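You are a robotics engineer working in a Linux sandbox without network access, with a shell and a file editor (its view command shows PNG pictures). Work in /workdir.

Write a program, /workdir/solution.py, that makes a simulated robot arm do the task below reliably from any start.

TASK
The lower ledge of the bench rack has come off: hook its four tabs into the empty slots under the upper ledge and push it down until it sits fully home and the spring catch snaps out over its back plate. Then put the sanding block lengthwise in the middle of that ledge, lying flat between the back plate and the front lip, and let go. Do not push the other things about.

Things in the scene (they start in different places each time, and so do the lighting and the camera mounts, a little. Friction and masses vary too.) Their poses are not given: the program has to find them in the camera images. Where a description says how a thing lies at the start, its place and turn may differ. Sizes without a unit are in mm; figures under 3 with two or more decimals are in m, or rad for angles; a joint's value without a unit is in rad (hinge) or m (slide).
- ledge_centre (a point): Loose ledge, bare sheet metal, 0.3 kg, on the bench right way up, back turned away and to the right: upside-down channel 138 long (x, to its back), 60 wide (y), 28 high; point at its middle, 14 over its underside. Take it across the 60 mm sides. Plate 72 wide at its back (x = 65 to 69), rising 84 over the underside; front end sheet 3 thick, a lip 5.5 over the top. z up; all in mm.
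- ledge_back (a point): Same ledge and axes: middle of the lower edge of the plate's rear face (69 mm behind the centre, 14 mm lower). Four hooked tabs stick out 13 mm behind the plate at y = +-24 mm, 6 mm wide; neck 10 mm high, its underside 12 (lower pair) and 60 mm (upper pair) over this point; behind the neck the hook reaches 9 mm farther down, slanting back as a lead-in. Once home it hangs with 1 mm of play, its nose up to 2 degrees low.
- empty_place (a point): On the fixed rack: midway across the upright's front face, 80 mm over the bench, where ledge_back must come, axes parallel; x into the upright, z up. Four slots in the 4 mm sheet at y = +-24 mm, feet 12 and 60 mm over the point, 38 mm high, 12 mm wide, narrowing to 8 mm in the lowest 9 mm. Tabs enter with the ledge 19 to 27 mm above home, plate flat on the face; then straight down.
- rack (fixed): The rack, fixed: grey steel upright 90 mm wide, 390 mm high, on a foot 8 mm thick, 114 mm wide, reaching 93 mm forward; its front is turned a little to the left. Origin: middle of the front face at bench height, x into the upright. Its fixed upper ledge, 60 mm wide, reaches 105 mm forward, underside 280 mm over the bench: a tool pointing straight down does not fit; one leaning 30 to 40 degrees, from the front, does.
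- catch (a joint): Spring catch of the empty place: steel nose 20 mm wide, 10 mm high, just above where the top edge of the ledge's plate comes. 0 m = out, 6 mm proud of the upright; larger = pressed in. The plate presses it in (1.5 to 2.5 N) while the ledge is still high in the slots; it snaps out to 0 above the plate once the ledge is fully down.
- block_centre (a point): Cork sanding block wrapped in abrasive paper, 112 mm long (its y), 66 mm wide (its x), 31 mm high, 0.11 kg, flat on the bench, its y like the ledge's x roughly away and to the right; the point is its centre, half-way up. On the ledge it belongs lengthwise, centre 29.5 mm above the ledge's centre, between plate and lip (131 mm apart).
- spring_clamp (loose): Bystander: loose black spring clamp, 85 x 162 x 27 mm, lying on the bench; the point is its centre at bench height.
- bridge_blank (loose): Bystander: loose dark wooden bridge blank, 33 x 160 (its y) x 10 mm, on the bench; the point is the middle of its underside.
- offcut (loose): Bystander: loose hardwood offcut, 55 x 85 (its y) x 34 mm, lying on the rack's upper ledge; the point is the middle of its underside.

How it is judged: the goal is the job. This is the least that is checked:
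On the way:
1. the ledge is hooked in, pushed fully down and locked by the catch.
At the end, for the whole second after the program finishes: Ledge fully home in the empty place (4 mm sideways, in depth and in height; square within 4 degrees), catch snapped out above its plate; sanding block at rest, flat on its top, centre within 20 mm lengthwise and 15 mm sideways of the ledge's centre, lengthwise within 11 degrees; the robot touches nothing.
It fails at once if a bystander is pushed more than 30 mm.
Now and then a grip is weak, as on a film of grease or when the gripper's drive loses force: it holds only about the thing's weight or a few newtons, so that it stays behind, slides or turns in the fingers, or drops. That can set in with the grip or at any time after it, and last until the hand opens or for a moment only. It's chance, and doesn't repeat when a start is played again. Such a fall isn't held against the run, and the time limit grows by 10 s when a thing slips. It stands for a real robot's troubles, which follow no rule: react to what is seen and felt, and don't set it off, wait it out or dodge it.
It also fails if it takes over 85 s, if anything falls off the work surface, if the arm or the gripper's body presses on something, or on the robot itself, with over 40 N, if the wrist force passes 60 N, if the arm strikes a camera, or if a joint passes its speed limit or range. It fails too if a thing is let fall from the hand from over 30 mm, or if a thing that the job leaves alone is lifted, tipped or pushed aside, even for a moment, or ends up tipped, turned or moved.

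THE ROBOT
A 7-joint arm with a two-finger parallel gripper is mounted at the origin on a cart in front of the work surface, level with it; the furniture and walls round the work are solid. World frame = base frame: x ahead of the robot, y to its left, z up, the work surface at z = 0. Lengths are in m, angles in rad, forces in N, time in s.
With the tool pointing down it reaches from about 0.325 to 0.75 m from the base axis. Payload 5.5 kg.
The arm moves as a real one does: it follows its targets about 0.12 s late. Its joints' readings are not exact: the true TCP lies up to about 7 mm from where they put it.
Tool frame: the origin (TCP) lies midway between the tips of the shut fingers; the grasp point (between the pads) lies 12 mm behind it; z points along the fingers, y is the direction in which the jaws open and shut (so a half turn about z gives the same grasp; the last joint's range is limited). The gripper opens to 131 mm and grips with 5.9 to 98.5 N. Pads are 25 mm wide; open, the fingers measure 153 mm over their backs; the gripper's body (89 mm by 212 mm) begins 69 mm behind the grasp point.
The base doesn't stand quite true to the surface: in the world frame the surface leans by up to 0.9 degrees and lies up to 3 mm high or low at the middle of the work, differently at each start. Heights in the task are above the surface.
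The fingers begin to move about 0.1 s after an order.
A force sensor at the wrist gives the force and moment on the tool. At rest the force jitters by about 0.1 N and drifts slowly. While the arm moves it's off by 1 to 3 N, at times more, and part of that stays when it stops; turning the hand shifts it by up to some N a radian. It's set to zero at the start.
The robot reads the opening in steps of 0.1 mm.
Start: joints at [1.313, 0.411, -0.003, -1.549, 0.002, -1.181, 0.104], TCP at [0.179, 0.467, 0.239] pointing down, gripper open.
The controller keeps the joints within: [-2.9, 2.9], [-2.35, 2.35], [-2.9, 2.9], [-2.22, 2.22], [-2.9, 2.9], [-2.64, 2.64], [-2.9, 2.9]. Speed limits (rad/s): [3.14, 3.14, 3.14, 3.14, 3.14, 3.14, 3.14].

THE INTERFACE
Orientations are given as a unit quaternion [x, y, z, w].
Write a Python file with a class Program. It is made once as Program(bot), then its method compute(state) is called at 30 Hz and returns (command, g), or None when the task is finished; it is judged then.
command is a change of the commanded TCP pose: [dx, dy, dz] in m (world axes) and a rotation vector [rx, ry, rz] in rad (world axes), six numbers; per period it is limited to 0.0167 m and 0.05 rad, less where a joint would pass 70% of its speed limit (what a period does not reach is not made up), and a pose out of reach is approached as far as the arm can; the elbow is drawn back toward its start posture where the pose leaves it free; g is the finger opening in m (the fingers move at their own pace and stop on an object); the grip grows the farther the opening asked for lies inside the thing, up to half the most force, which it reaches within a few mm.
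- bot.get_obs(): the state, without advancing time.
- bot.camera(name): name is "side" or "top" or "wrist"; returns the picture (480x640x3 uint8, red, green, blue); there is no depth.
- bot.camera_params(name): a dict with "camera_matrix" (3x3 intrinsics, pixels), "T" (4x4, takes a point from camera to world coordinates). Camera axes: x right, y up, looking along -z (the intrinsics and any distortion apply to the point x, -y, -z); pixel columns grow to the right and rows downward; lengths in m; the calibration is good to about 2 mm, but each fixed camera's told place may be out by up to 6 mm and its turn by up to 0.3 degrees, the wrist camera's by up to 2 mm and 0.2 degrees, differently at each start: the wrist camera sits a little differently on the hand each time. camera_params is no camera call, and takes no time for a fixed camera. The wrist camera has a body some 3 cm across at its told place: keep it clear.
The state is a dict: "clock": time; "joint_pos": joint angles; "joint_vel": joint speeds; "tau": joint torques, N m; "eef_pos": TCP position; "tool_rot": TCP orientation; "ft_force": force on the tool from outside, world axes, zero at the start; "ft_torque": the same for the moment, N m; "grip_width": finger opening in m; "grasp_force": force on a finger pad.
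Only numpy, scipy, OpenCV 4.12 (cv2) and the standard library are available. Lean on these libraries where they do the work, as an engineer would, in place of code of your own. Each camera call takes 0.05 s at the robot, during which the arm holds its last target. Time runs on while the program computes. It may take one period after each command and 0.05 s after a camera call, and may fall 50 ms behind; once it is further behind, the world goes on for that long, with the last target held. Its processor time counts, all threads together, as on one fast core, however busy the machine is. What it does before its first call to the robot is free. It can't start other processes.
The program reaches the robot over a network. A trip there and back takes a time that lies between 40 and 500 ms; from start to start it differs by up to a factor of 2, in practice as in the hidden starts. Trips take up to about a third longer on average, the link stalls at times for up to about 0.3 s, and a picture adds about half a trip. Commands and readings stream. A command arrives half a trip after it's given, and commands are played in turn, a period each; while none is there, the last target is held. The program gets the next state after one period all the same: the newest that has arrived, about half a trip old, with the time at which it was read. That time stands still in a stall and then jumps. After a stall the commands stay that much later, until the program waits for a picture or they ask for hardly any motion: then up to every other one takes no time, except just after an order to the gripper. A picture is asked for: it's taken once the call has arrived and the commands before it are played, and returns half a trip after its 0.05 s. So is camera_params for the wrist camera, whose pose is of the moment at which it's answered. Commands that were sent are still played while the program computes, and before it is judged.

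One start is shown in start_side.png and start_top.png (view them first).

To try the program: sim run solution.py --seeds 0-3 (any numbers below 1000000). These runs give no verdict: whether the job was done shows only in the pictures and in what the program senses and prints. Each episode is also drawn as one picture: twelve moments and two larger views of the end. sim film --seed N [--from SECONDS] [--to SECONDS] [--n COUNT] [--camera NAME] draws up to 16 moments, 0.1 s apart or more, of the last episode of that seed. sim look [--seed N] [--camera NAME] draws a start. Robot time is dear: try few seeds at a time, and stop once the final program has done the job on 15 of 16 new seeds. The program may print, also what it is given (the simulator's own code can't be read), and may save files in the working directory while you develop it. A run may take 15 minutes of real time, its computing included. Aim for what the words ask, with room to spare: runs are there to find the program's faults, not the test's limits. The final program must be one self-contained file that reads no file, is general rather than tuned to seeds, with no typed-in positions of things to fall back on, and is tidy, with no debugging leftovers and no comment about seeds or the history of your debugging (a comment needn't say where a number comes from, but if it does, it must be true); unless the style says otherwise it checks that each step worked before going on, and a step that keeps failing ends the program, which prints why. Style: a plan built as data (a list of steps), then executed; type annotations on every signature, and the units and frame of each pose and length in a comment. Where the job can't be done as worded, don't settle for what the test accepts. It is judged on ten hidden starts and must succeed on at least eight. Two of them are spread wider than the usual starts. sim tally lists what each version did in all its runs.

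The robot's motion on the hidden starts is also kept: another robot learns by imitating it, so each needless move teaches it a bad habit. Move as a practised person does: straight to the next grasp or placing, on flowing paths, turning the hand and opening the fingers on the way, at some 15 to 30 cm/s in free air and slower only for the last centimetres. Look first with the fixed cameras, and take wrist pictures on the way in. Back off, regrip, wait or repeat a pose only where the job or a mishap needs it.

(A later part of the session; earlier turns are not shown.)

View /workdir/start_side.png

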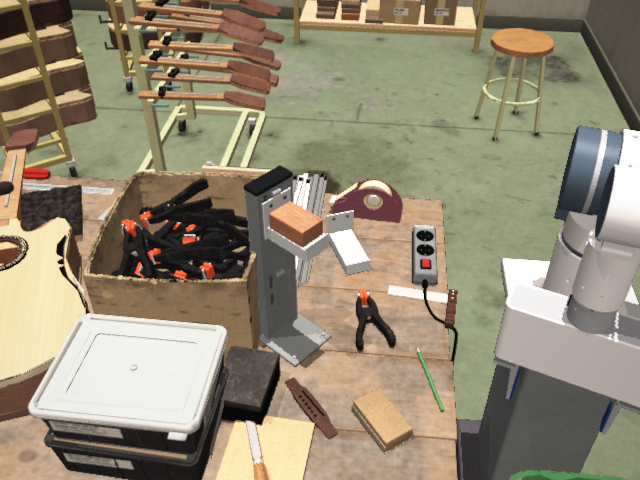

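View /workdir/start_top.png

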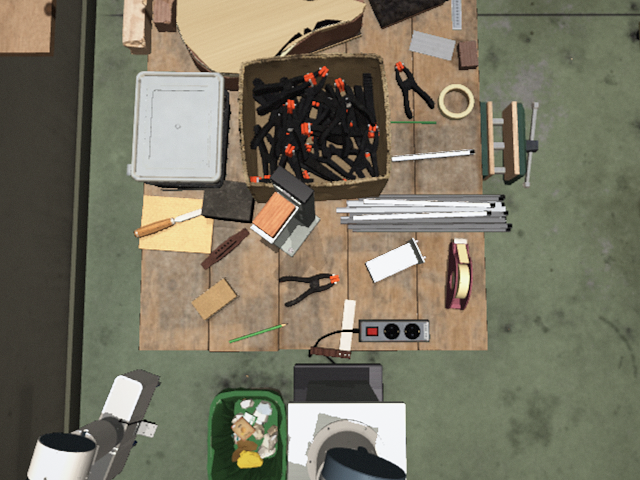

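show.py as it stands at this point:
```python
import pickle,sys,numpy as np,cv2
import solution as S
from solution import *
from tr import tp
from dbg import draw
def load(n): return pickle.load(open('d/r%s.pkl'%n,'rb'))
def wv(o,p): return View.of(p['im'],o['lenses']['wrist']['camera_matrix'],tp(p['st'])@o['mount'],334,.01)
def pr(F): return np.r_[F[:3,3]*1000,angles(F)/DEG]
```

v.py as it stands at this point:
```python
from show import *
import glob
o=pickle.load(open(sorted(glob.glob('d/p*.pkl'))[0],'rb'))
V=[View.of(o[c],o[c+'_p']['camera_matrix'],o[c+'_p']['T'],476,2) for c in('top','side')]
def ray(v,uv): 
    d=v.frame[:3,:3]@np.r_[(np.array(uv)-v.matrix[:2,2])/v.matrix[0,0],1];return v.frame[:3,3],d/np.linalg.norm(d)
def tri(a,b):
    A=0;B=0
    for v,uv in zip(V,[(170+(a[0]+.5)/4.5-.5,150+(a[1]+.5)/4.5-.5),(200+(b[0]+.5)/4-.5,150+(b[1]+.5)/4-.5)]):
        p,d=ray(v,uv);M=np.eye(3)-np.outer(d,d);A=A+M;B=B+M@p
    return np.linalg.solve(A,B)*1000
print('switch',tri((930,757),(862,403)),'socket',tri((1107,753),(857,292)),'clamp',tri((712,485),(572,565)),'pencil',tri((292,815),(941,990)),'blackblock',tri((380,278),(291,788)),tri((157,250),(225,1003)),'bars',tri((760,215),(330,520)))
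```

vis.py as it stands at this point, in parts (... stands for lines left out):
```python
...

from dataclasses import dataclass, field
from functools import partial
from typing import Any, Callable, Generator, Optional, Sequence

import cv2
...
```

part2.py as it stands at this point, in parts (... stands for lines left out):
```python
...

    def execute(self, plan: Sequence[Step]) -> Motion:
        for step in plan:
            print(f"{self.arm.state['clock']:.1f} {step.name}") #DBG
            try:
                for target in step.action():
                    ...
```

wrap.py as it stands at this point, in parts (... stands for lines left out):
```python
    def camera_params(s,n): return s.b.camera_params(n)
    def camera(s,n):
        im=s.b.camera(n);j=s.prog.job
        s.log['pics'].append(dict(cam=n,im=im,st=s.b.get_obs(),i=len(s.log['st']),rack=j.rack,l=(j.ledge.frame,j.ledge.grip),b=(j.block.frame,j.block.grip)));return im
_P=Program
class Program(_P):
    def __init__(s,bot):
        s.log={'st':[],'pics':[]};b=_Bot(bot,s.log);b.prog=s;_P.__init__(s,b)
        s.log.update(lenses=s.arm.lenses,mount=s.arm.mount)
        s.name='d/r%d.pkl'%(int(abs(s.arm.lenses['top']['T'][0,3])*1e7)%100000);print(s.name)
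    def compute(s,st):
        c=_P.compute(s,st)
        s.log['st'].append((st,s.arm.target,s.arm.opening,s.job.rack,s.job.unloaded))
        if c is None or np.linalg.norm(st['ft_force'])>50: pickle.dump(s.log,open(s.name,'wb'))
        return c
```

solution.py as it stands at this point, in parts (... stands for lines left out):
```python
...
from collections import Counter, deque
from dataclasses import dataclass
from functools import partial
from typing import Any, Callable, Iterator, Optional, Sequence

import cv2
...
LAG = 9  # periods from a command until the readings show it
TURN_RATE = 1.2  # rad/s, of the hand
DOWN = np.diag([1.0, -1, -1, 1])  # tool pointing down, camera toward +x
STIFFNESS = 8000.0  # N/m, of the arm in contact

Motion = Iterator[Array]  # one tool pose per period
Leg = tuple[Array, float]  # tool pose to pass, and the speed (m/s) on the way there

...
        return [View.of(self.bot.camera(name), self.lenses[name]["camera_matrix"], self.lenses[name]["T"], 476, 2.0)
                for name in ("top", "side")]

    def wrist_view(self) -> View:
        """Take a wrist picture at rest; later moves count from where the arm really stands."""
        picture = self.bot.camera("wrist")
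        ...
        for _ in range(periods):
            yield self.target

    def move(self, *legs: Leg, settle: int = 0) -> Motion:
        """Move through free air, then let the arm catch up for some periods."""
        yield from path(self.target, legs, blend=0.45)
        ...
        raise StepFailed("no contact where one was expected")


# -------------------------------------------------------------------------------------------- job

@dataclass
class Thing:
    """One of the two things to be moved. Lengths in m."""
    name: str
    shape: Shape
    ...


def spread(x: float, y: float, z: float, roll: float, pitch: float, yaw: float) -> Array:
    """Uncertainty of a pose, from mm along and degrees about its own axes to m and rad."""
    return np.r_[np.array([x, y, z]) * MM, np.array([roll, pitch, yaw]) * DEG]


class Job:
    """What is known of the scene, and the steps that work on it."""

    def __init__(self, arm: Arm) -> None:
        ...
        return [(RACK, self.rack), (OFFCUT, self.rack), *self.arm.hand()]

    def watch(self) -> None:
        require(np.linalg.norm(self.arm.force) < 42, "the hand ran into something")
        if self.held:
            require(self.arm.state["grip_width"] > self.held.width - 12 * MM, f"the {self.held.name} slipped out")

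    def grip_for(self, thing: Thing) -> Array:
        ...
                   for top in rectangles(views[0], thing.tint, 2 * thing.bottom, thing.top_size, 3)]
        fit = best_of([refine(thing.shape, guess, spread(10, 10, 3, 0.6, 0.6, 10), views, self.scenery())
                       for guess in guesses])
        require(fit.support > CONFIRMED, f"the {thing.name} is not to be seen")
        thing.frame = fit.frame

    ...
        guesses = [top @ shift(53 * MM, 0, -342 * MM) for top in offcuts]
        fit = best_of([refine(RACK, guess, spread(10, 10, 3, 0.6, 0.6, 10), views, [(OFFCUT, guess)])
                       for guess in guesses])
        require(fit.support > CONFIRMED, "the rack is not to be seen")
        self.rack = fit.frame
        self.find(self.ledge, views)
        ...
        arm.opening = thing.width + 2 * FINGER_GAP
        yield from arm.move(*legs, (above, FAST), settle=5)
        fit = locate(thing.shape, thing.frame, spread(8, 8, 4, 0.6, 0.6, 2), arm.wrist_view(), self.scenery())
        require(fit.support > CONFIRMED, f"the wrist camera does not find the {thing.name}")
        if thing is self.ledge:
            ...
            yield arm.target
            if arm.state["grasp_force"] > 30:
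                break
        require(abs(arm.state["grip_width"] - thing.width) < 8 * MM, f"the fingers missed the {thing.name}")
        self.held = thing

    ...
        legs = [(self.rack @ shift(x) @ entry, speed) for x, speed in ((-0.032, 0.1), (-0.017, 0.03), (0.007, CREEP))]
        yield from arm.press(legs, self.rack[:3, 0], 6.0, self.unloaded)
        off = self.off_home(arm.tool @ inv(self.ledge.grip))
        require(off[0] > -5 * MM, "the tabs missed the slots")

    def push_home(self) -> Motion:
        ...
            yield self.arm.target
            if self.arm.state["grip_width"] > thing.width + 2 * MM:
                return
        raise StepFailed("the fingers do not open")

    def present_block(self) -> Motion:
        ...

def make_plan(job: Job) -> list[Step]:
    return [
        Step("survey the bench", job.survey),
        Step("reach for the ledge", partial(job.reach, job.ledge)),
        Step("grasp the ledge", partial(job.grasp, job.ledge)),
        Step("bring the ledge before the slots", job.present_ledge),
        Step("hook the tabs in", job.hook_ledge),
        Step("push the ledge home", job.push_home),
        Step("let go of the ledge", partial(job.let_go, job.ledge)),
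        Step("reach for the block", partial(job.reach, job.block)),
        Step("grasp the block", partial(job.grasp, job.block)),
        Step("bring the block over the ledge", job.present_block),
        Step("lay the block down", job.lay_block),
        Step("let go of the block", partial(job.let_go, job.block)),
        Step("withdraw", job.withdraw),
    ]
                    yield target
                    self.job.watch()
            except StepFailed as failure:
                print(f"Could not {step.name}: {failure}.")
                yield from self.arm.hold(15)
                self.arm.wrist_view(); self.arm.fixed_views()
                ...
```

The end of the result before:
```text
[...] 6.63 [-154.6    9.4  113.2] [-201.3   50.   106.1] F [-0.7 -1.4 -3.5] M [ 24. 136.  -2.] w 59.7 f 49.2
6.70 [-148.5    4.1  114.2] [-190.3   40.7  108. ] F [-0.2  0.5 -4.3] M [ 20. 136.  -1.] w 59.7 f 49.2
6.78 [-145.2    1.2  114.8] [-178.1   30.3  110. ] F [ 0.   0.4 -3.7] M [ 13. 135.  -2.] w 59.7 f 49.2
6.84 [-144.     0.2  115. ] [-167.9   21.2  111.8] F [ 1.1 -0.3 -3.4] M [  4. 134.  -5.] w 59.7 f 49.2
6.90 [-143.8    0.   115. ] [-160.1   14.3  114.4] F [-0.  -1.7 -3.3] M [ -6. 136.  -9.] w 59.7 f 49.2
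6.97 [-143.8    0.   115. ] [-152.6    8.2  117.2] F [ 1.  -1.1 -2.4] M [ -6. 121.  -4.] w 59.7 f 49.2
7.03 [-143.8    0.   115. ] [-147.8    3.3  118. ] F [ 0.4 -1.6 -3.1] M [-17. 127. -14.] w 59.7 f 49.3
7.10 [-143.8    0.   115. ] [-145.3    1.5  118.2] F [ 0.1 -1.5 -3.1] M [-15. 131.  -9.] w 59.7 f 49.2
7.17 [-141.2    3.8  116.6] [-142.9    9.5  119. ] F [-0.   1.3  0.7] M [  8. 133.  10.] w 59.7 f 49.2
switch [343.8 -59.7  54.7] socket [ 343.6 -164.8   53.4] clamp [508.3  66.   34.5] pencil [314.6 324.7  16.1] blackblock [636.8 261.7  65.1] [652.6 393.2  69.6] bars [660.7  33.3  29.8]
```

```bash
cd /workdir; cat > v.py <<'E'
from show import *
o=load(37720)
T=np.array([s[0]['clock'] for s in o['st']]);E=np.array([tp(s[0]) for s in o['st']])
F=np.einsum('nji,nj->ni',E[:,:3,:3],np.array([s[0]['ft_force'] for s in o['st']]));M=np.einsum('nji,nj->ni',E[:,:3,:3],np.array([s[0]['ft_torque'] for s in o['st']]))
np.set_printoptions(precision=3)
for a,b in ((5.8,9.5),(13,16),(17,20.5),(10,12)):
    m=(T>a)&(T<b);A=np.c_[F[m][:,[0,2]],np.ones(m.sum())];c=np.linalg.lstsq(A,M[m,1],rcond=None)[0];print(c,(M[m,1]-A@c).std(),M[m,1].std())
for L in (.1,.14,.18,.2):
  print(L,[round(float((M[:,1]-L*F[:,0])[(T>a)&(T<b)].std()),3) for a,b in ((5.8,9.5),(13,16),(17,20.5))])
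im=np.full((900,1600,3),255,np.uint8)
for k,(y,s) in enumerate(((M[:,1],150),(M[:,1]-.12*F[:,0],150),(M[:,1]-.19*F[:,0],150),(F[:,0],20),(F[:,2],20))):
    y=y-np.median(y);cv2.polylines(im,[np.c_[T*70,90+180*k-y*s].astype(np.int32)],False,(200,0,0))
for t in range(23):cv2.putText(im,str(t),(t*70,890),0,.5,(0,0,0))
cv2.imwrite('a.png',im)
E
python3 v.py
```

View /workdir/a.png

```text
[ 0.09  -0.016 -1.18 ] 0.053192124516564736 0.07406390304774876
[ 0.046  0.008 -0.734] 0.03489927240305665 0.04184525710870932
[ 0.101  0.027 -0.9  ] 0.04403994552989924 0.07503598586662272
[ 0.241 -0.032 -0.563] 0.08429434365800748 1.076389297073733
0.1 [0.055, 0.043, 0.047]
0.14 [0.062, 0.057, 0.055]
0.18 [0.076, 0.073, 0.072]
0.2 [0.084, 0.081, 0.082]
```

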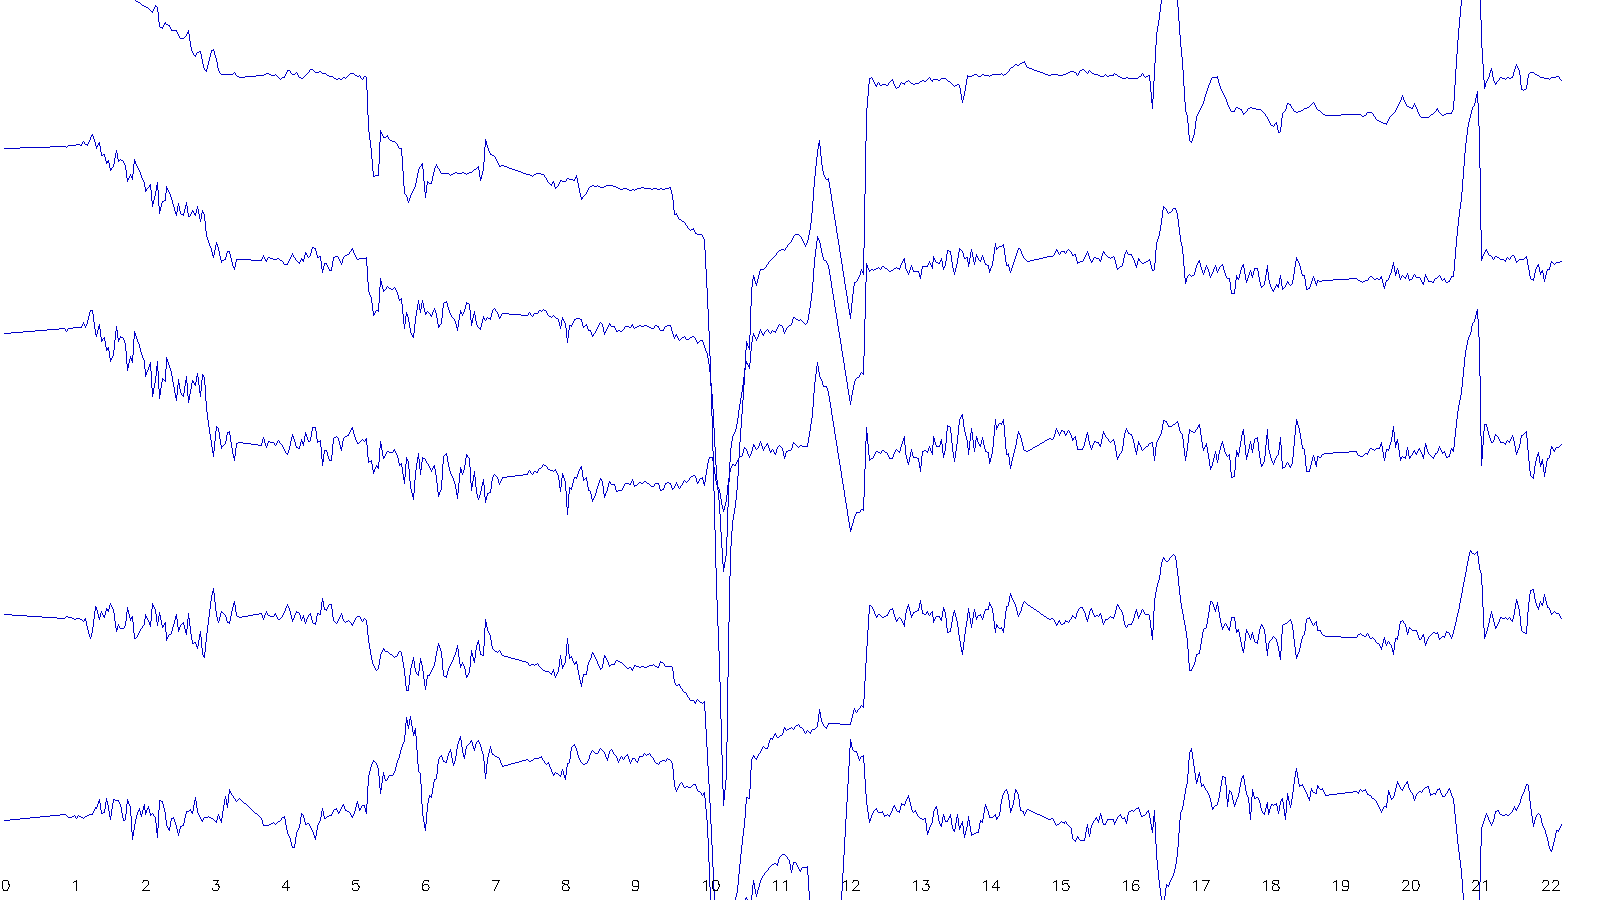

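```bash
cd /workdir; python3 - <<'E'
s=open('part2.py').read()
a=s[:s.index('# -------------------------------------------------------------------------------------------- job')]
a=a.replace('''Motion = Iterator[Array]  # one tool pose per period''','''Motion = Generator[Array, None, None]  # one tool pose per period''')
a=a.replace('''STIFFNESS = 8000.0  # N/m, of the arm in contact
''','''STIFFNESS = 8000.0  # N/m, of the arm in contact
FAST, NEAR, CREEP = 0.28, 0.07, 0.012  # m/s: in free air, near a thing, into contact
''')
i=a.index('    def move(self');
a=a[:i]+'''    def move(self, *legs: Leg) -> Motion:
        yield from path(self.target, legs, blend=0.45)

    def arrive(self, *legs: Leg) -> Motion:
        """Move, taking the last centimetre gently so that the arm stands still for a picture."""
        before, (end, speed) = legs[-2][0] if len(legs) > 1 else self.target, legs[-1]
        back = before[:3, 3] - end[:3, 3]
        nearly = shift(*(back * min(0.5, 0.01 / (np.linalg.norm(back) + 1e-9)))) @ end
        yield from self.move(*legs[:-1], (nearly, speed), (end, NEAR))
        yield from self.hold(4)

    def ease_off(self) -> Motion:
        """Come to a stop, and give way if the hand is pressed against something."""
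        load = self.force
        if np.linalg.norm(load) > 20:
            yield from path(self.target, [(shift(*(load / STIFFNESS / 2)) @ self.tool, 0.45)], blend=0.1)
        yield from self.hold(LAG)

    def press(self, legs: Sequence[Leg], direction: Array, touch: float, unloaded: Array,
              lean: Optional[Array] = None) -> Motion:
        """Follow the legs until something pushes back with the touch force (N), or to their end.

        The first leg is brisk, and takes more force to stop; the others are slow.
        direction: of the slow legs (unit vector, world). unloaded: force reading in free air (N, world).
        lean: force to keep up against a face on the way (N, world).
        Across the direction the joints' friction is steered out, and the arm gives way to forces.
        """
        targets = path(self.target, legs, blend=0.3)
        across = np.eye(3) - np.outer(direction, direction)
        steered = across if lean is None else across - np.outer(lean, lean) / (lean @ lean)
        sent = deque([self.target[:3, 3]] * LAG, maxlen=LAG)  # m, world: targets still under way
        for target in targets + targets[-1:] * LAG:
            while self.stalled:
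                yield self.target
            here, load = self.tool[:3, 3], self.force - unloaded
            slow = (here - legs[0][0][:3, 3]) @ direction > 0
            if -load @ direction > (touch if slow else touch + 6):
                overrun = (self.target[:3, 3] - sent[0]) @ direction
                yield shift(*(-min(overrun, 0.015) * direction)) @ self.target
                return
            self.nudge = 0.06 * steered @ (sent[0] - here)
            if lean is not None:
                self.nudge += 0.07 * across @ (load + lean) / STIFFNESS
            sent.append(target[:3, 3])
            yield target

    def fingers(self, opening: float, done: Callable[[dict[str, Any]], bool]) -> Motion:
        """Ask for an opening (m) and stay until the readings are as wanted, a second at most."""
        self.opening = opening
        for _ in range(30):
            yield self.target
            if done(self.state):
                return


'''
open('part2.py','w').write(a)
s=open('part1.py').read().replace('Callable, Iterator, Optional','Callable, Generator, Optional');open('part1.py','w').write(s)
E
cat > part3.py <<'E'
# -------------------------------------------------------------------------------------------- job

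HOME = shift(-69 * MM, 0, 94 * MM)  # ledge when home, rack frame
PLATE_FOOT = shift(69 * MM, 0, -14 * MM)  # lower edge of the plate's rear face, ledge frame
ENTRY_HEIGHT = 23 * MM  # over home, where the tabs pass the slots
ON_LEDGE = shift(-0.5 * MM, 0, 29.5 * MM)  # block in its place, ledge frame
GRASP_POINT = shift(z=-12 * MM)  # tool frame
CAMERA_LIMIT = -135 * MM  # rack x that keeps the wrist camera clear of the upper ledge
WRIST_LENGTH = 0.384  # m, from the wrist joint to the TCP
WRIST_RADIUS = 0.30  # m, the least distance from the base axis to which the wrist folds
TIP_HEIGHT = 13 * MM  # of the TCP over a gripped thing's underside
FINGER_GAP = 10 * MM  # on each side of a thing before gripping it
CONFIRMED = 0.42  # least support of a fit that is believed
MAX_FAILURES = 4  # of one step


def spread(x: float, y: float, z: float, roll: float, pitch: float, yaw: float) -> Array:
    """Uncertainty of a pose, from mm along and degrees about its own axes to m and rad."""
    return np.r_[np.array([x, y, z]) * MM, np.array([roll, pitch, yaw]) * DEG]


def heading(frame: Array) -> float:
    """Yaw (rad) of a thing or the levelled tool, by its y axis, however far it is pitched."""
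    return float(np.arctan2(-frame[0, 1], frame[1, 1]))


def dip(frame: Array) -> float:
    """Pitch (rad) of a thing about its y axis, positive with its +x end down."""
    return float(np.arctan2(-frame[2, 0], frame[2, 2]))


def pitched(frame: Array, pivot: Array, angle: float) -> Array:
    """A pose turned by an angle (rad) about the y axis of a pivot pose in the same parent frame."""
    return pivot @ pose(pitch=angle) @ inv(pivot) @ frame


@dataclass(eq=False)
class Thing:
    """One of the two things to be moved. Lengths in m."""
    name: str
    shape: Shape
    width: float  # across which it is gripped
    half_height: float  # from its centre to its underside
    top_size: tuple[float, float]  # of its top face
    tint: Callable[[Array], Array]
    frame: Optional[Array] = None  # its pose when last seen
    grip: Optional[Array] = None  # tool pose in its frame
    spot: Optional[Array] = None  # its pose on the bench at the start
    disturbed: bool = False  # whether it may lie askew after a mishap


class Job:
    """What is known of the scene, and the steps that work on it."""

    def __init__(self, arm: Arm) -> None:
        self.arm = arm
        self.ledge = Thing("ledge", LEDGE, 60 * MM, 14 * MM, (131 * MM, 60 * MM), pale)
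        self.block = Thing("block", BLOCK, 66 * MM, 15.5 * MM, (112 * MM, 66 * MM), tan)
        self.rack: Optional[Array] = None  # its pose
        self.held: Optional[Thing] = None
        self.unloaded = np.zeros(3)  # N, world: force reading with the held thing in free air
        self.ledge_home = False
        self.block_placed = False
        self.mishap = False  # whether a step has failed and things have yet to be sorted out
        self.regrip = False  # whether another mishap with this grip calls for a fresh one

    # ---- what is known

    def scenery(self, without: Optional[Shape] = None) -> Scenery:
        things = [(RACK, self.rack), (OFFCUT, self.rack), *self.arm.hand()]
        if self.ledge_home or self.held is self.ledge:
            things.append((LEDGE, self.ledge.frame))
        if self.held is self.block:
            things.append((BLOCK, self.block.frame))
        return [(shape, frame) for shape, frame in things if shape is not without]

    def off_home(self) -> Array:
        """How far the lower edge of the ledge's plate is from its place (m, rack frame)."""
        return (inv(self.rack) @ self.ledge.frame @ PLATE_FOOT - HOME @ PLATE_FOOT)[:3, 3]

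    def hooked(self) -> bool:
        """Whether the tabs are in the slots."""
        x, y, z = self.off_home() / MM
        return x > -6 and abs(y) < 6 and -6 < z < 30 and abs(dip(self.ledge.frame)) < 10 * DEG

    def at_rack(self, tool: Array) -> bool:
        """Whether a tool pose is at or over the lower ledge's place."""
        x, y, z = (inv(self.rack) @ tool)[:3, 3]
        return x > -0.19 and abs(y) < 0.06 and z > 0.06

    def watch(self) -> None:
        """The checks that hold throughout."""
        require(np.linalg.norm(self.arm.force) < 42, "the hand ran into something")
        if self.held:
            require(self.arm.state["grip_width"] > self.held.width - 12 * MM, f"the {self.held.name} slipped out")

    # ---- seeing

    def see(self, shape: Shape, guess: Array, doubt: Array, view: View, what: str) -> Array:
        """The pose of a thing in a wrist view; doubt is the guess's spread."""
        fit = locate(shape, guess, doubt, view, self.scenery(without=shape))
        print('   see', what, '%.2f' % fit.support, to_step(inv(guess) @ fit.frame) * [1e3, 1e3, 1e3, 57.3, 57.3, 57.3]) #DBG
        require(fit.support > CONFIRMED, f"the wrist camera does not find {what}")
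        return fit.frame

    def see_held(self, view: View) -> None:
        """Measure how the held thing sits in the fingers."""
        thing, tool = self.held, self.arm.tool
        thing.frame = self.see(thing.shape, tool @ inv(thing.grip), spread(4, 1.5, 4, 0.5, 3, 0.5), view,
                               f"the {thing.name} where it was gripped")
        thing.grip = inv(thing.frame) @ tool

    def on_bench(self, thing: Thing, views: Sequence[View], askew: float) -> list[Fit]:
        """Fits of the thing lying on the bench, tilted by about askew degrees at most."""
        tops = [top for view in views[:1 + 2 * thing.disturbed]
                for top in rectangles(view, thing.tint, 2 * thing.half_height, thing.top_size, 3)]
        return [refine(thing.shape, top @ shift(z=-thing.half_height), spread(10, 10, 2.5 + askew, askew, askew, 10),
                       views, self.scenery(without=thing.shape)) for top in tops]

    # ---- ways

    def grasp_pose(self, thing: Thing) -> Array:
        """Tool pose to grip the thing with: leaning as far as the arm can fold, and so far toward
        the thing's nose that the wrist camera will stay in front of the upper ledge."""
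        for lean in np.arange(35, 29, -1) * DEG:
            turn = pose(pitch=-lean) @ DOWN
            along = CAMERA_LIMIT - HOME[0, 3] - (turn @ self.arm.mount)[0, 3]  # m, thing's frame
            point = (thing.frame @ shift(along, 0, TIP_HEIGHT - thing.half_height))[:3, 3]
            tool = pose(point, heading(thing.frame)) @ turn
            if np.linalg.norm((tool @ shift(z=-WRIST_LENGTH))[:2, 3]) > WRIST_RADIUS:
                break
        return tool

    def gate(self, away: Array, height: float) -> list[Leg]:
        """The leg by which the hand passes between a tool pose away from the rack and the rack's
        front, at a height (m, rack frame) that clears the lower ledge."""
        local = inv(self.rack) @ away @ DOWN
        (x, y, _), (yaw, pitch, _) = local[:3, 3], angles(local)
        if y < -0.12:
            return [(self.rack @ pose((min(-0.17, x), -0.11, height), yaw / 3, pitch) @ DOWN, FAST)]
        if not self.ledge_home:
            return []
        gate_x = max(x, -0.225) if self.held else -0.17
        return [(self.rack @ pose((gate_x, y * min(1, gate_x / x) ** 2, height), yaw / 2, pitch) @ DOWN, FAST)]

    def back_out(self) -> Leg:
        """The leg that takes the open fingers off a thing, back along the tool."""
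        return self.arm.target @ shift(z=-0.07), 0.18

    # ---- steps

    def survey(self) -> Motion:
        views = self.arm.fixed_views()
        guesses = [top @ shift(53 * MM, 0, -342 * MM)
                   for top in rectangles(views[0], orange, 342 * MM, (85 * MM, 55 * MM), 4)]
        fit = best_of([refine(RACK, guess, spread(10, 10, 3, 0.6, 0.6, 10), views, [(OFFCUT, guess)])
                       for guess in guesses])
        print('   rack %.2f' % fit.support) #DBG
        require(fit.support > 0.35, "the rack is not to be seen")
        self.rack = fit.frame
        for thing in (self.ledge, self.block):
            fit = best_of(self.on_bench(thing, views, askew=0.6))
            print('  ', thing.name, '%.2f' % fit.support, fit.frame[:3, 3] * 1e3, heading(fit.frame) // DEG) #DBG
            require(fit.support > 0.35, f"the {thing.name} is not to be seen")
            thing.frame = thing.spot = fit.frame
        yield self.arm.target

    def reach(self, thing: Thing) -> Motion:
        """Bring the open hand over the thing and see exactly where it lies."""
        arm, grasp = self.arm, self.grasp_pose(thing)
        above = grasp @ shift(z=-0.07) if self.at_rack(grasp) else grasp @ shift(0.028, 0, -0.066)
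        legs = []
        if self.at_rack(arm.target) and not self.at_rack(grasp):
            legs = [self.back_out()] * (not thing.disturbed) + self.gate(above, 0.14)
        elif arm.target[1, 3] > self.rack[1, 3] + 0.1 > above[1, 3] + 0.2:
            bearing = np.arctan2(self.rack[1, 3], self.rack[0, 3]) + 0.1
            legs = [(pose(yaw=bearing) @ shift(0.455, 0, 0.155) @ pose(yaw=heading(above @ DOWN) + 0.55 - bearing,
                                                                       pitch=-0.42) @ DOWN, FAST)]
        arm.opening = thing.width + 2 * FINGER_GAP
        yield from arm.arrive(*legs, (above, FAST))
        askew = 5 if thing.disturbed else 0.6
        seen = self.see(thing.shape, thing.frame, spread(8, 8, 4, askew, askew, 2), arm.wrist_view(), f"the {thing.name}")
        if thing is self.ledge and not thing.disturbed:  # the arm and the fixed cameras disagree a little
            offset = shift(*(seen - thing.frame)[:2, 3])
            self.rack, thing.spot = offset @ self.rack, seen
            arm.correct_fixed_cameras(offset)
        thing.frame = seen

    def grasp(self, thing: Thing) -> Motion:
        arm, grasp = self.arm, self.grasp_pose(thing)
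        yield from arm.move((shift(z=0.025) @ grasp, 0.16), (grasp, NEAR))
        yield from arm.fingers(thing.width - 20 * MM, lambda state: state["grasp_force"] > 30)
        print('   grasp', arm.state["grip_width"], arm.state["grasp_force"]) #DBG
        require(abs(arm.state["grip_width"] - thing.width) < 8 * MM, f"the fingers missed the {thing.name}")
        local = inv(thing.frame) @ grasp  # the fingers centre the thing and square it up
        thing.grip = pose((local[0, 3], 0, local[2, 3]), pitch=dip(local @ DOWN)) @ DOWN
        self.held, self.regrip = thing, False

    def carry(self, to: Array) -> Motion:
        """Carry the held thing to a pose in front of the rack."""
        arm, end = self.arm, to @ self.held.grip
        legs = []
        if not self.at_rack(arm.target):
            legs = [(shift(z=0.01) @ arm.target, 0.1)]
            height = (inv(self.rack) @ end)[2, 3]
            x, y, _ = (inv(self.rack) @ arm.target)[:3, 3]
            clear = min(0.0, -0.23 - x) if self.ledge_home and y > -0.12 else 0.0
            lifted = shift(*(self.rack[:3, 0] * clear)) @ shift(z=0.05 if clear else 0.075) @ arm.target
            legs += [(lifted, FAST), *self.gate(lifted, height)]
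        yield from arm.arrive(*legs, (end, 0.22))

    def check_grip(self, view: View) -> None:
        """Measure the held thing's place in the fingers, and check that it can be put in so."""
        self.see_held(view)
        self.unloaded = self.arm.force
        require(self.grip_will_do(), f"the {self.held.name} has slid or turned in the fingers")

    def grip_will_do(self) -> bool:
        thing = self.held
        x, _, z = (thing.grip @ GRASP_POINT)[:3, 3]
        camera = (HOME @ thing.grip @ self.arm.mount)[0, 3]
        return x > -0.052 and abs(z) < 0.018 and -dip(thing.grip @ DOWN) < 50 * DEG and camera < CAMERA_LIMIT + 6 * MM

    def present_ledge(self) -> Motion:
        yield from self.carry(self.rack @ shift(-0.056, 0, ENTRY_HEIGHT) @ HOME)
        view = self.arm.wrist_view()
        self.check_grip(view)
        self.rack = self.see(RACK, self.rack, spread(6, 6, 4, 0.5, 0.5, 1), view, "the slots")

    def hook_ledge(self) -> Motion:
        arm, entry = self.arm, shift(z=ENTRY_HEIGHT) @ HOME @ self.ledge.grip
        gaps = ((32, 0.1), (17, 0.03), (3, CREEP), (-4, CREEP / 2))  # mm from plate to face, and m/s
        yield from arm.press([(self.rack @ shift(-gap * MM) @ entry, speed) for gap, speed in gaps],
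                             self.rack[:3, 0], 6.0, self.unloaded)
        self.ledge.frame = arm.tool @ inv(self.ledge.grip)
        print('   hook', self.off_home() * 1000) #DBG
        require(self.hooked(), "the tabs missed the slots")

    def push_home(self) -> Motion:
        """Push down with the plate against the face; home is seen from the slots' tops over the plate,
        and leaves the catch free."""
        arm, down, high = self.arm, -self.rack[:3, 2], self.off_home()[2]
        depths = ((max(high - 0.012, 0.0), 0.03), (high + 0.007, CREEP))  # m below here, and m/s
        yield from arm.press([(shift(*(down * depth)) @ arm.target, speed) for depth, speed in depths],
                             down, 14.0 if self.ledge.disturbed else 9.0, self.unloaded, lean=5.0 * self.rack[:3, 0])
        yield from arm.hold(2)
        view = arm.wrist_view()
        self.see_held(view)
        self.rack = self.see(RACK, self.rack, spread(2, 2, 2, 0.3, 0.3, 0.4), view, "the slots")
        print('   home', self.off_home() * 1000, angles(inv(self.rack) @ self.ledge.frame) / DEG) #DBG
        require(self.hooked() and self.off_home()[2] < 2.5 * MM, "the ledge is not fully down")
        self.ledge_home = True
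        self.ledge.frame = self.rack @ pitched(HOME, HOME @ PLATE_FOOT, -1.5 * DEG)

    def let_go(self) -> Motion:
        thing, self.held = self.held, None
        yield from self.arm.fingers(thing.width + 2 * FINGER_GAP, lambda state: state["grip_width"] > thing.width + 2 * MM)
        require(self.arm.state["grip_width"] > thing.width, "the fingers do not open")

    def present_block(self) -> Motion:
        yield from self.carry(self.ledge.frame @ shift(-0.025, 0, 0.028) @ ON_LEDGE)
        view = self.arm.wrist_view()
        self.check_grip(view)
        self.ledge.frame = self.see(LEDGE, self.ledge.frame, spread(2, 2, 2, 0.4, 0.6, 0.5), view, "the ledge")

    def lay_block(self) -> Motion:
        arm, place = self.arm, ON_LEDGE @ self.block.grip
        heights = ((16, 0.1), (5, 0.04), (-7, CREEP))  # mm over the ledge, and m/s
        yield from arm.press([(self.ledge.frame @ shift(z=z * MM) @ place, speed) for z, speed in heights],
                             -self.ledge.frame[:3, 2], 3.5, self.unloaded)
        high = (inv(self.ledge.frame) @ arm.tool - place)[2, 3]
        print('   lay', high * 1000) #DBG
        require(high < 4.5 * MM, "the block touched down too high")

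    def inspect(self) -> Motion:
        yield from self.arm.arrive(self.back_out())
        self.block.frame = self.see(BLOCK, self.ledge.frame @ ON_LEDGE, spread(5, 5, 2, 1, 2, 3), self.arm.wrist_view(),
                                    "the block on the ledge")
        self.block_placed = self.block_in_place()
        require(self.block_placed, "the block does not lie flat in the middle")

    def block_in_place(self) -> bool:
        error = to_step(inv(self.ledge.frame @ ON_LEDGE) @ self.block.frame)
        return bool((np.abs(error) < spread(9, 8, 4, 4, 2.5, 6)).all())

    # ---- mishaps

    def sort_out(self) -> Motion:
        """After a failed step: find out where the thing in work is, and make ready to go on."""
        thing, arm = self.block if self.ledge_home else self.ledge, self.arm
        thing.disturbed = True
        if self.held and self.find_in_hand():
            if self.grip_will_do() and not self.regrip:
                self.regrip, self.mishap = True, False
                return
            if thing is self.block or not self.hooked():
                yield from self.set_down()
        if self.held or arm.opening < thing.width:
            self.held = thing
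            yield from self.let_go()
        yield from self.find_again(thing)
        self.mishap = False

    def find_in_hand(self) -> bool:
        """Look for the held thing at every angle it may have swung to in the fingers."""
        thing, view, tool = self.held, self.arm.wrist_view(), self.arm.tool
        if self.arm.state["grip_width"] < thing.width - 12 * MM:
            return False
        fit = best_of([locate(thing.shape, pitched(tool @ inv(thing.grip), tool @ GRASP_POINT, -angle * DEG),
                              spread(8, 1.5, 6, 0.5, 6, 0.5), view, self.scenery(without=thing.shape))
                       for angle in range(-24, 97, 12)])
        print('   in hand %.2f' % fit.support, (inv(fit.frame) @ tool)[:3, 3] * 1e3, dip(fit.frame) // DEG) #DBG
        thing.frame, thing.grip = fit.frame, inv(fit.frame) @ tool
        return True

    def set_down(self) -> Motion:
        yield self.arm.target
        raise StepFailed("todo")

    def find_again(self, thing: Thing) -> Motion:
        yield from self.arm.arrive(self.back_out())
        views = [*self.arm.fixed_views(), self.arm.wrist_view()]
        fit = best_of(self.on_bench(thing, views, askew=4))
        print('   again %.2f' % fit.support, fit.frame[:3, 3] * 1e3, angles(fit.frame) / DEG) #DBG
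        require(fit.support > CONFIRMED, f"the {thing.name} is not to be seen")
        thing.frame = fit.frame


# ------------------------------------------------------------------------------------------- plan

@dataclass
class Step:
    name: str
    action: Callable[[], Motion]  # raises StepFailed if it did not work
    needed: Callable[[], bool]  # the plan starts over after a failure, and skips what is done


def make_plan(job: Job) -> list[Step]:
    def ledge_to_fetch() -> bool:
        return not job.ledge_home and job.held is None

    def ledge_to_hook() -> bool:
        return not job.ledge_home and not job.hooked()

    def block_to_fetch() -> bool:
        return not job.block_placed and job.held is None

    def block_to_place() -> bool:
        return not job.block_placed

    return [
        Step("survey the bench", job.survey, lambda: job.block.frame is None),
        Step("sort out the mishap", job.sort_out, lambda: job.mishap),
        Step("reach for the ledge", partial(job.reach, job.ledge), ledge_to_fetch),
        Step("grasp the ledge", partial(job.grasp, job.ledge), ledge_to_fetch),
        Step("bring the ledge before the slots", job.present_ledge, ledge_to_hook),
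        Step("hook the tabs in", job.hook_ledge, ledge_to_hook),
        Step("push the ledge home", job.push_home, lambda: not job.ledge_home),
        Step("let go of the ledge", job.let_go, lambda: job.held is job.ledge),
        Step("reach for the block", partial(job.reach, job.block), block_to_fetch),
        Step("grasp the block", partial(job.grasp, job.block), block_to_fetch),
        Step("bring the block over the ledge", job.present_block, block_to_place),
        Step("lay the block down", job.lay_block, block_to_place),
        Step("let go of the block", job.let_go, lambda: job.held is job.block),
        Step("withdraw and inspect", job.inspect, block_to_place),
    ]


class Program:
    def __init__(self, bot: Any) -> None:
        self.arm = Arm(bot)
        self.job = Job(self.arm)
        self.targets = self.execute(make_plan(self.job))

    def execute(self, plan: Sequence[Step]) -> Motion:
        failures: Counter[str] = Counter()
        while True:
            try:
                for step in plan:
                    if step.needed():
                        print(f"{self.arm.state['clock']:.1f} {step.name}") #DBG
                        for target in step.action():
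                            yield target
                            self.job.watch()
                print("Done: the ledge is home and the block lies on it.")
                return
            except StepFailed as failure:
                print(f"Could not {step.name}: {failure}.")
                failures[step.name] += 1
                self.job.mishap = self.job.block.frame is not None
                yield from self.arm.ease_off()
                if failures[step.name] == MAX_FAILURES:
                    print(f"Giving up: the step '{step.name}' has failed {MAX_FAILURES} times.")
                    return

    def compute(self, state: dict[str, Any]) -> Optional[tuple[Array, float]]:
        self.arm.sense(state)
        target = next(self.targets, None)
        return None if target is None else self.arm.command(target)
E
python3 - <<'E'
s=open('/workdir/part2.py').read()
s=s.replace('''    def wrist_view(self)''','''    def correct_fixed_cameras(self, offset: Array) -> None:
        """Shift the fixed cameras' told poses by a world offset, to agree with the arm."""
        for name in ("top", "side"):
            self.lenses[name] = {**self.lenses[name], "T": offset @ self.lenses[name]["T"]}

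    def wrist_view(self)''')
open('/workdir/part2.py','w').write(s)
s=open('/workdir/wrap.py').read()
s=s.replace("if c is None or np.linalg.norm(st['ft_force'])>50: pickle","if c is None or np.linalg.norm(st['ft_force'])>44 or 83.9<st['clock']<84: pickle").replace("lenses=s.arm.lenses","lenses=dict(s.arm.lenses)").replace("l=(j.ledge","lens=dict(s.prog.arm.lenses),l=(j.ledge")
open('/workdir/wrap.py','w').write(s)
E
cat > mk.sh <<'E'
cat part1.py part2.py part3.py wrap.py > dev.py; cat part1.py part2.py part3.py | grep -v '#DBG' > solution.py
E
sh mk.sh
cat > fake.py <<'E'
"""kinematic stand-in: clearances of the planned paths"""
import sys,pickle,numpy as np,kin,collections
import solution as S
from solution import *
o=pickle.load(open('d/r37720.pkl','rb'))
def surf(boxes,sp=8):
    P=[]
    for b in np.reshape(boxes,(-1,3,2)):
        g=np.stack(np.meshgrid(*[np.linspace(l,h,max(2,int((h-l)/sp)+1)) for l,h in b],indexing='ij'),-1).reshape(-1,3)
        P.append(g[((g==b[:,0])|(g==b[:,1])).any(1)])
    return np.vstack(P)*MM
def dist(P,shape,F):
    p=apply(inv(F),P)[:,None];return np.linalg.norm(np.maximum(np.maximum(shape.boxes[...,0]-p,p-shape.boxes[...,1]),0),axis=2).min()*1000
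BODY=surf([(-44.5,44.5,-106,106,-175,-81),(-45,45,-45,45,-330,-175)],14);FING=surf([(-12.5,12.5,30,54,-81,0),(-12.5,12.5,-54,-30,-81,0)])
LP=surf(LEDGE.boxes/MM,10);BP=surf(BLOCK.boxes/MM,10)
class Bot:
    def __init__(s): s.T=kin.fk(kin.Q0)[0];s.w=.131;s.t=0
    def camera_params(s,n): return {'camera_matrix':np.eye(3),'T':s.T@o['mount']}
    def get_obs(s): return dict(clock=s.t,eef_pos=s.T[:3,3],tool_rot=Rotation.from_matrix(s.T[:3,:3]).as_quat(),grip_width=s.w,grasp_force=49,ft_force=np.zeros(3),ft_torque=np.zeros(3))
def run(rack,l,b):
    bot=Bot();P=Program(bot);j=P.job;a=P.arm;j.rack=rack;j.ledge.frame=j.ledge.spot=l;j.block.frame=j.block.spot=b
    a.wrist_view=lambda:None;j.see=lambda sh,g,*k:g
    def press(legs,d,*k,**kw):
        L=list(legs);over={4:.004,2:.007,3:.007}[len(L)];L[-1]=(shift(*(-d*over))@L[-1][0],L[-1][1]);yield from path(a.target,L,.3);yield from a.hold(6)
    a.press=press;out={};q=kin.Q0;lag=six=None;t=0
    def rec(k,v): out[k]=min(out.get(k,1e9),v)
    for st in make_plan(j):
        if not st.needed(): continue
        for F in st.action():
            a.command(F);bot.t+=1/30;t+=1;bot.T=bot.T@from_step(to_step(inv(bot.T)@F)*.4);bot.w=max(a.opening,(j.block if j.ledge_home else j.ledge).width+.003*(a.opening>.07)) if a.opening<.07 else a.opening;a.sense(bot.get_obs())
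            T=bot.T;q0=q;q=kin.step(q,F,.01);n=st.name
            rec('-qd',-np.abs(q-q0).max()*30);rec('-ikerr '+n,-np.linalg.norm(kin.fk(q)[0][:3,3]-F[:3,3])*1000)
            if t%2: continue
            cam=(T@o['mount'])[None,:3,3]
            rec('cam '+n,min(dist(cam,RACK,rack),dist(cam,OFFCUT,rack)));rec('body-rack '+n,dist(apply(T,BODY),RACK,rack))
            if 'reach for the block'==n or (j.ledge_home and 'ledge' not in n[-6:] and 'grasp' in n) or 'bring the block' in n:
                rec('body-ledge '+n,dist(apply(T,BODY),LEDGE,rack@HOME))
                if (inv(rack)@T)[0,3]<-.125: rec('fing-ledge '+n,dist(apply(T,FING),LEDGE,rack@HOME))
            if 'bring the ledge' in n: rec('ledge-rack',dist(apply(T@inv(j.ledge.grip),LP),RACK,rack))
            if 'bring the block' in n: rec('block-ledge',dist(apply(T@inv(j.block.grip),BP),LEDGE,rack@HOME));rec('block-rack',dist(apply(T@inv(j.block.grip),BP),RACK,rack))
            if 'reach for the ledge'==n: rec('fing-plate',dist(apply(T,FING),LEDGE,l))
    out['-time']=-bot.t;return out
rng=np.random.default_rng(int(sys.argv[1]));worst={};U=rng.uniform;allv=collections.defaultdict(list)
for k in range(int(sys.argv[2])):
    rack=pose((U(.625,.675),U(.115,.175),0),U(-43,-18)*DEG)
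    A=(U(.475,.56),U(-.18,-.045),U(-76,-38));B=(U(.38,.51),U(.265,.43),U(-76,-38))
    if k%2:A,B=B,A
    l=pose((*A[:2],.014),A[2]*DEG);b=pose((*B[:2],.0155),B[2]*DEG)
    if min(dist(apply(l,LP),RACK,rack),dist(apply(b,BP),RACK,rack))<15: continue
    for key,v in run(rack,l,b).items():
        allv[key].append(v)
        if v<worst.get(key,(1e9,))[0]: worst[key]=(v,np.round([*rack[:2,3],heading(rack)/DEG,*A,*B],2).tolist())
for k in sorted(worst):
    if worst[k][0]<45 and not('ikerr' in k and worst[k][0]>-.5): print('%-48s %6.1f p10 %6.1f'%(k,worst[k][0],np.percentile(allv[k],10)),worst[k][1])
E
OMP_NUM_THREADS=1 python3 fake.py 0 60
```

```text
-qd                                                -1.7 p10   -1.5 [0.65, 0.16, -25.98, 0.5, 0.4, -69.2, 0.55, -0.08, -49.73]
-time                                             -20.0 p10  -19.3 [0.67, 0.16, -42.93, 0.4, 0.41, -55.42, 0.55, -0.18, -48.27]
block-ledge                                         9.6 p10   13.6 [0.66, 0.13, -38.61, 0.53, -0.13, -63.46, 0.5, 0.3, -56.54]
block-rack                                         40.0 p10   40.0 [0.65, 0.13, -26.2, 0.39, 0.37, -40.77, 0.49, -0.05, -62.13]
body-ledge bring the block over the ledge          31.9 p10   39.5 [0.63, 0.12, -20.91, 0.45, 0.27, -48.91, 0.54, -0.1, -67.55]
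body-ledge grasp the block                         31.8 p10   39.6 [0.63, 0.15, -29.6, 0.46, 0.33, -52.66, 0.53, -0.08, -71.83]
body-ledge reach for the block                     33.2 p10   37.7 [0.63, 0.12, -20.91, 0.45, 0.27, -48.91, 0.54, -0.1, -67.55]
body-rack bring the block over the ledge            8.0 p10   25.0 [0.63, 0.15, -29.6, 0.46, 0.33, -52.66, 0.53, -0.08, -71.83]
body-rack bring the ledge before the slots         12.3 p10   28.3 [0.63, 0.12, -32.15, 0.54, -0.1, -63.68, 0.47, 0.34, -38.02]
body-rack grasp the block                          23.5 p10   55.1 [0.63, 0.12, -20.91, 0.45, 0.27, -48.91, 0.54, -0.1, -67.55]
body-rack grasp the ledge                          32.8 p10   67.1 [0.63, 0.12, -32.15, 0.54, -0.1, -63.68, 0.47, 0.34, -38.02]
body-rack hook the tabs in                         38.5 p10   38.5 [0.64, 0.15, -18.36, 0.49, 0.42, -66.05, 0.51, -0.07, -72.91]
body-rack lay the block down                       35.2 p10   35.2 [0.64, 0.15, -18.36, 0.49, 0.42, -66.05, 0.51, -0.07, -72.91]
body-rack let go of the block                      42.4 p10   42.4 [0.64, 0.15, -18.36, 0.49, 0.42, -66.05, 0.51, -0.07, -72.91]
body-rack push the ledge home                      38.5 p10   38.5 [0.63, 0.12, -32.15, 0.54, -0.1, -63.68, 0.47, 0.34, -38.02]
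body-rack reach for the block                       7.5 p10   24.4 [0.63, 0.12, -20.91, 0.45, 0.27, -48.91, 0.54, -0.1, -67.55]
body-rack reach for the ledge                       4.8 p10   37.5 [0.63, 0.12, -32.15, 0.54, -0.1, -63.68, 0.47, 0.34, -38.02]
body-rack withdraw and inspect                     41.9 p10   41.9 [0.67, 0.13, -39.47, 0.53, -0.08, -69.65, 0.43, 0.42, -54.67]
cam hook the tabs in                               30.0 p10   30.0 [0.63, 0.17, -41.33, 0.45, 0.31, -66.82, 0.5, -0.12, -39.29]
cam lay the block down                             36.6 p10   36.6 [0.65, 0.13, -26.2, 0.39, 0.37, -40.77, 0.49, -0.05, -62.13]
cam let go of the block                            36.6 p10   36.6 [0.63, 0.17, -41.33, 0.45, 0.31, -66.82, 0.5, -0.12, -39.29]
cam let go of the ledge                            30.0 p10   30.0 [0.66, 0.13, -38.61, 0.53, -0.13, -63.46, 0.5, 0.3, -56.54]
cam push the ledge home                            30.0 p10   30.0 [0.65, 0.12, -33.22, 0.48, -0.12, -59.72, 0.44, 0.36, -71.34]
cam reach for the block                            30.0 p10   30.0 [0.65, 0.12, -33.22, 0.48, -0.12, -59.72, 0.44, 0.36, -71.34]
cam withdraw and inspect                           36.6 p10   36.6 [0.65, 0.13, -26.2, 0.39, 0.37, -40.77, 0.49, -0.05, -62.13]
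fing-ledge bring the block over the ledge          25.0 p10   25.0 [0.64, 0.12, -31.74, 0.54, -0.15, -74.02, 0.43, 0.3, -72.55]
fing-ledge reach for the block                     17.0 p10   17.1 [0.64, 0.14, -42.29, 0.49, -0.09, -51.41, 0.46, 0.33, -38.11]
ledge-rack                                         21.5 p10   43.0 [0.63, 0.14, -24.4, 0.47, 0.28, -60.99, 0.49, -0.13, -73.61]
```

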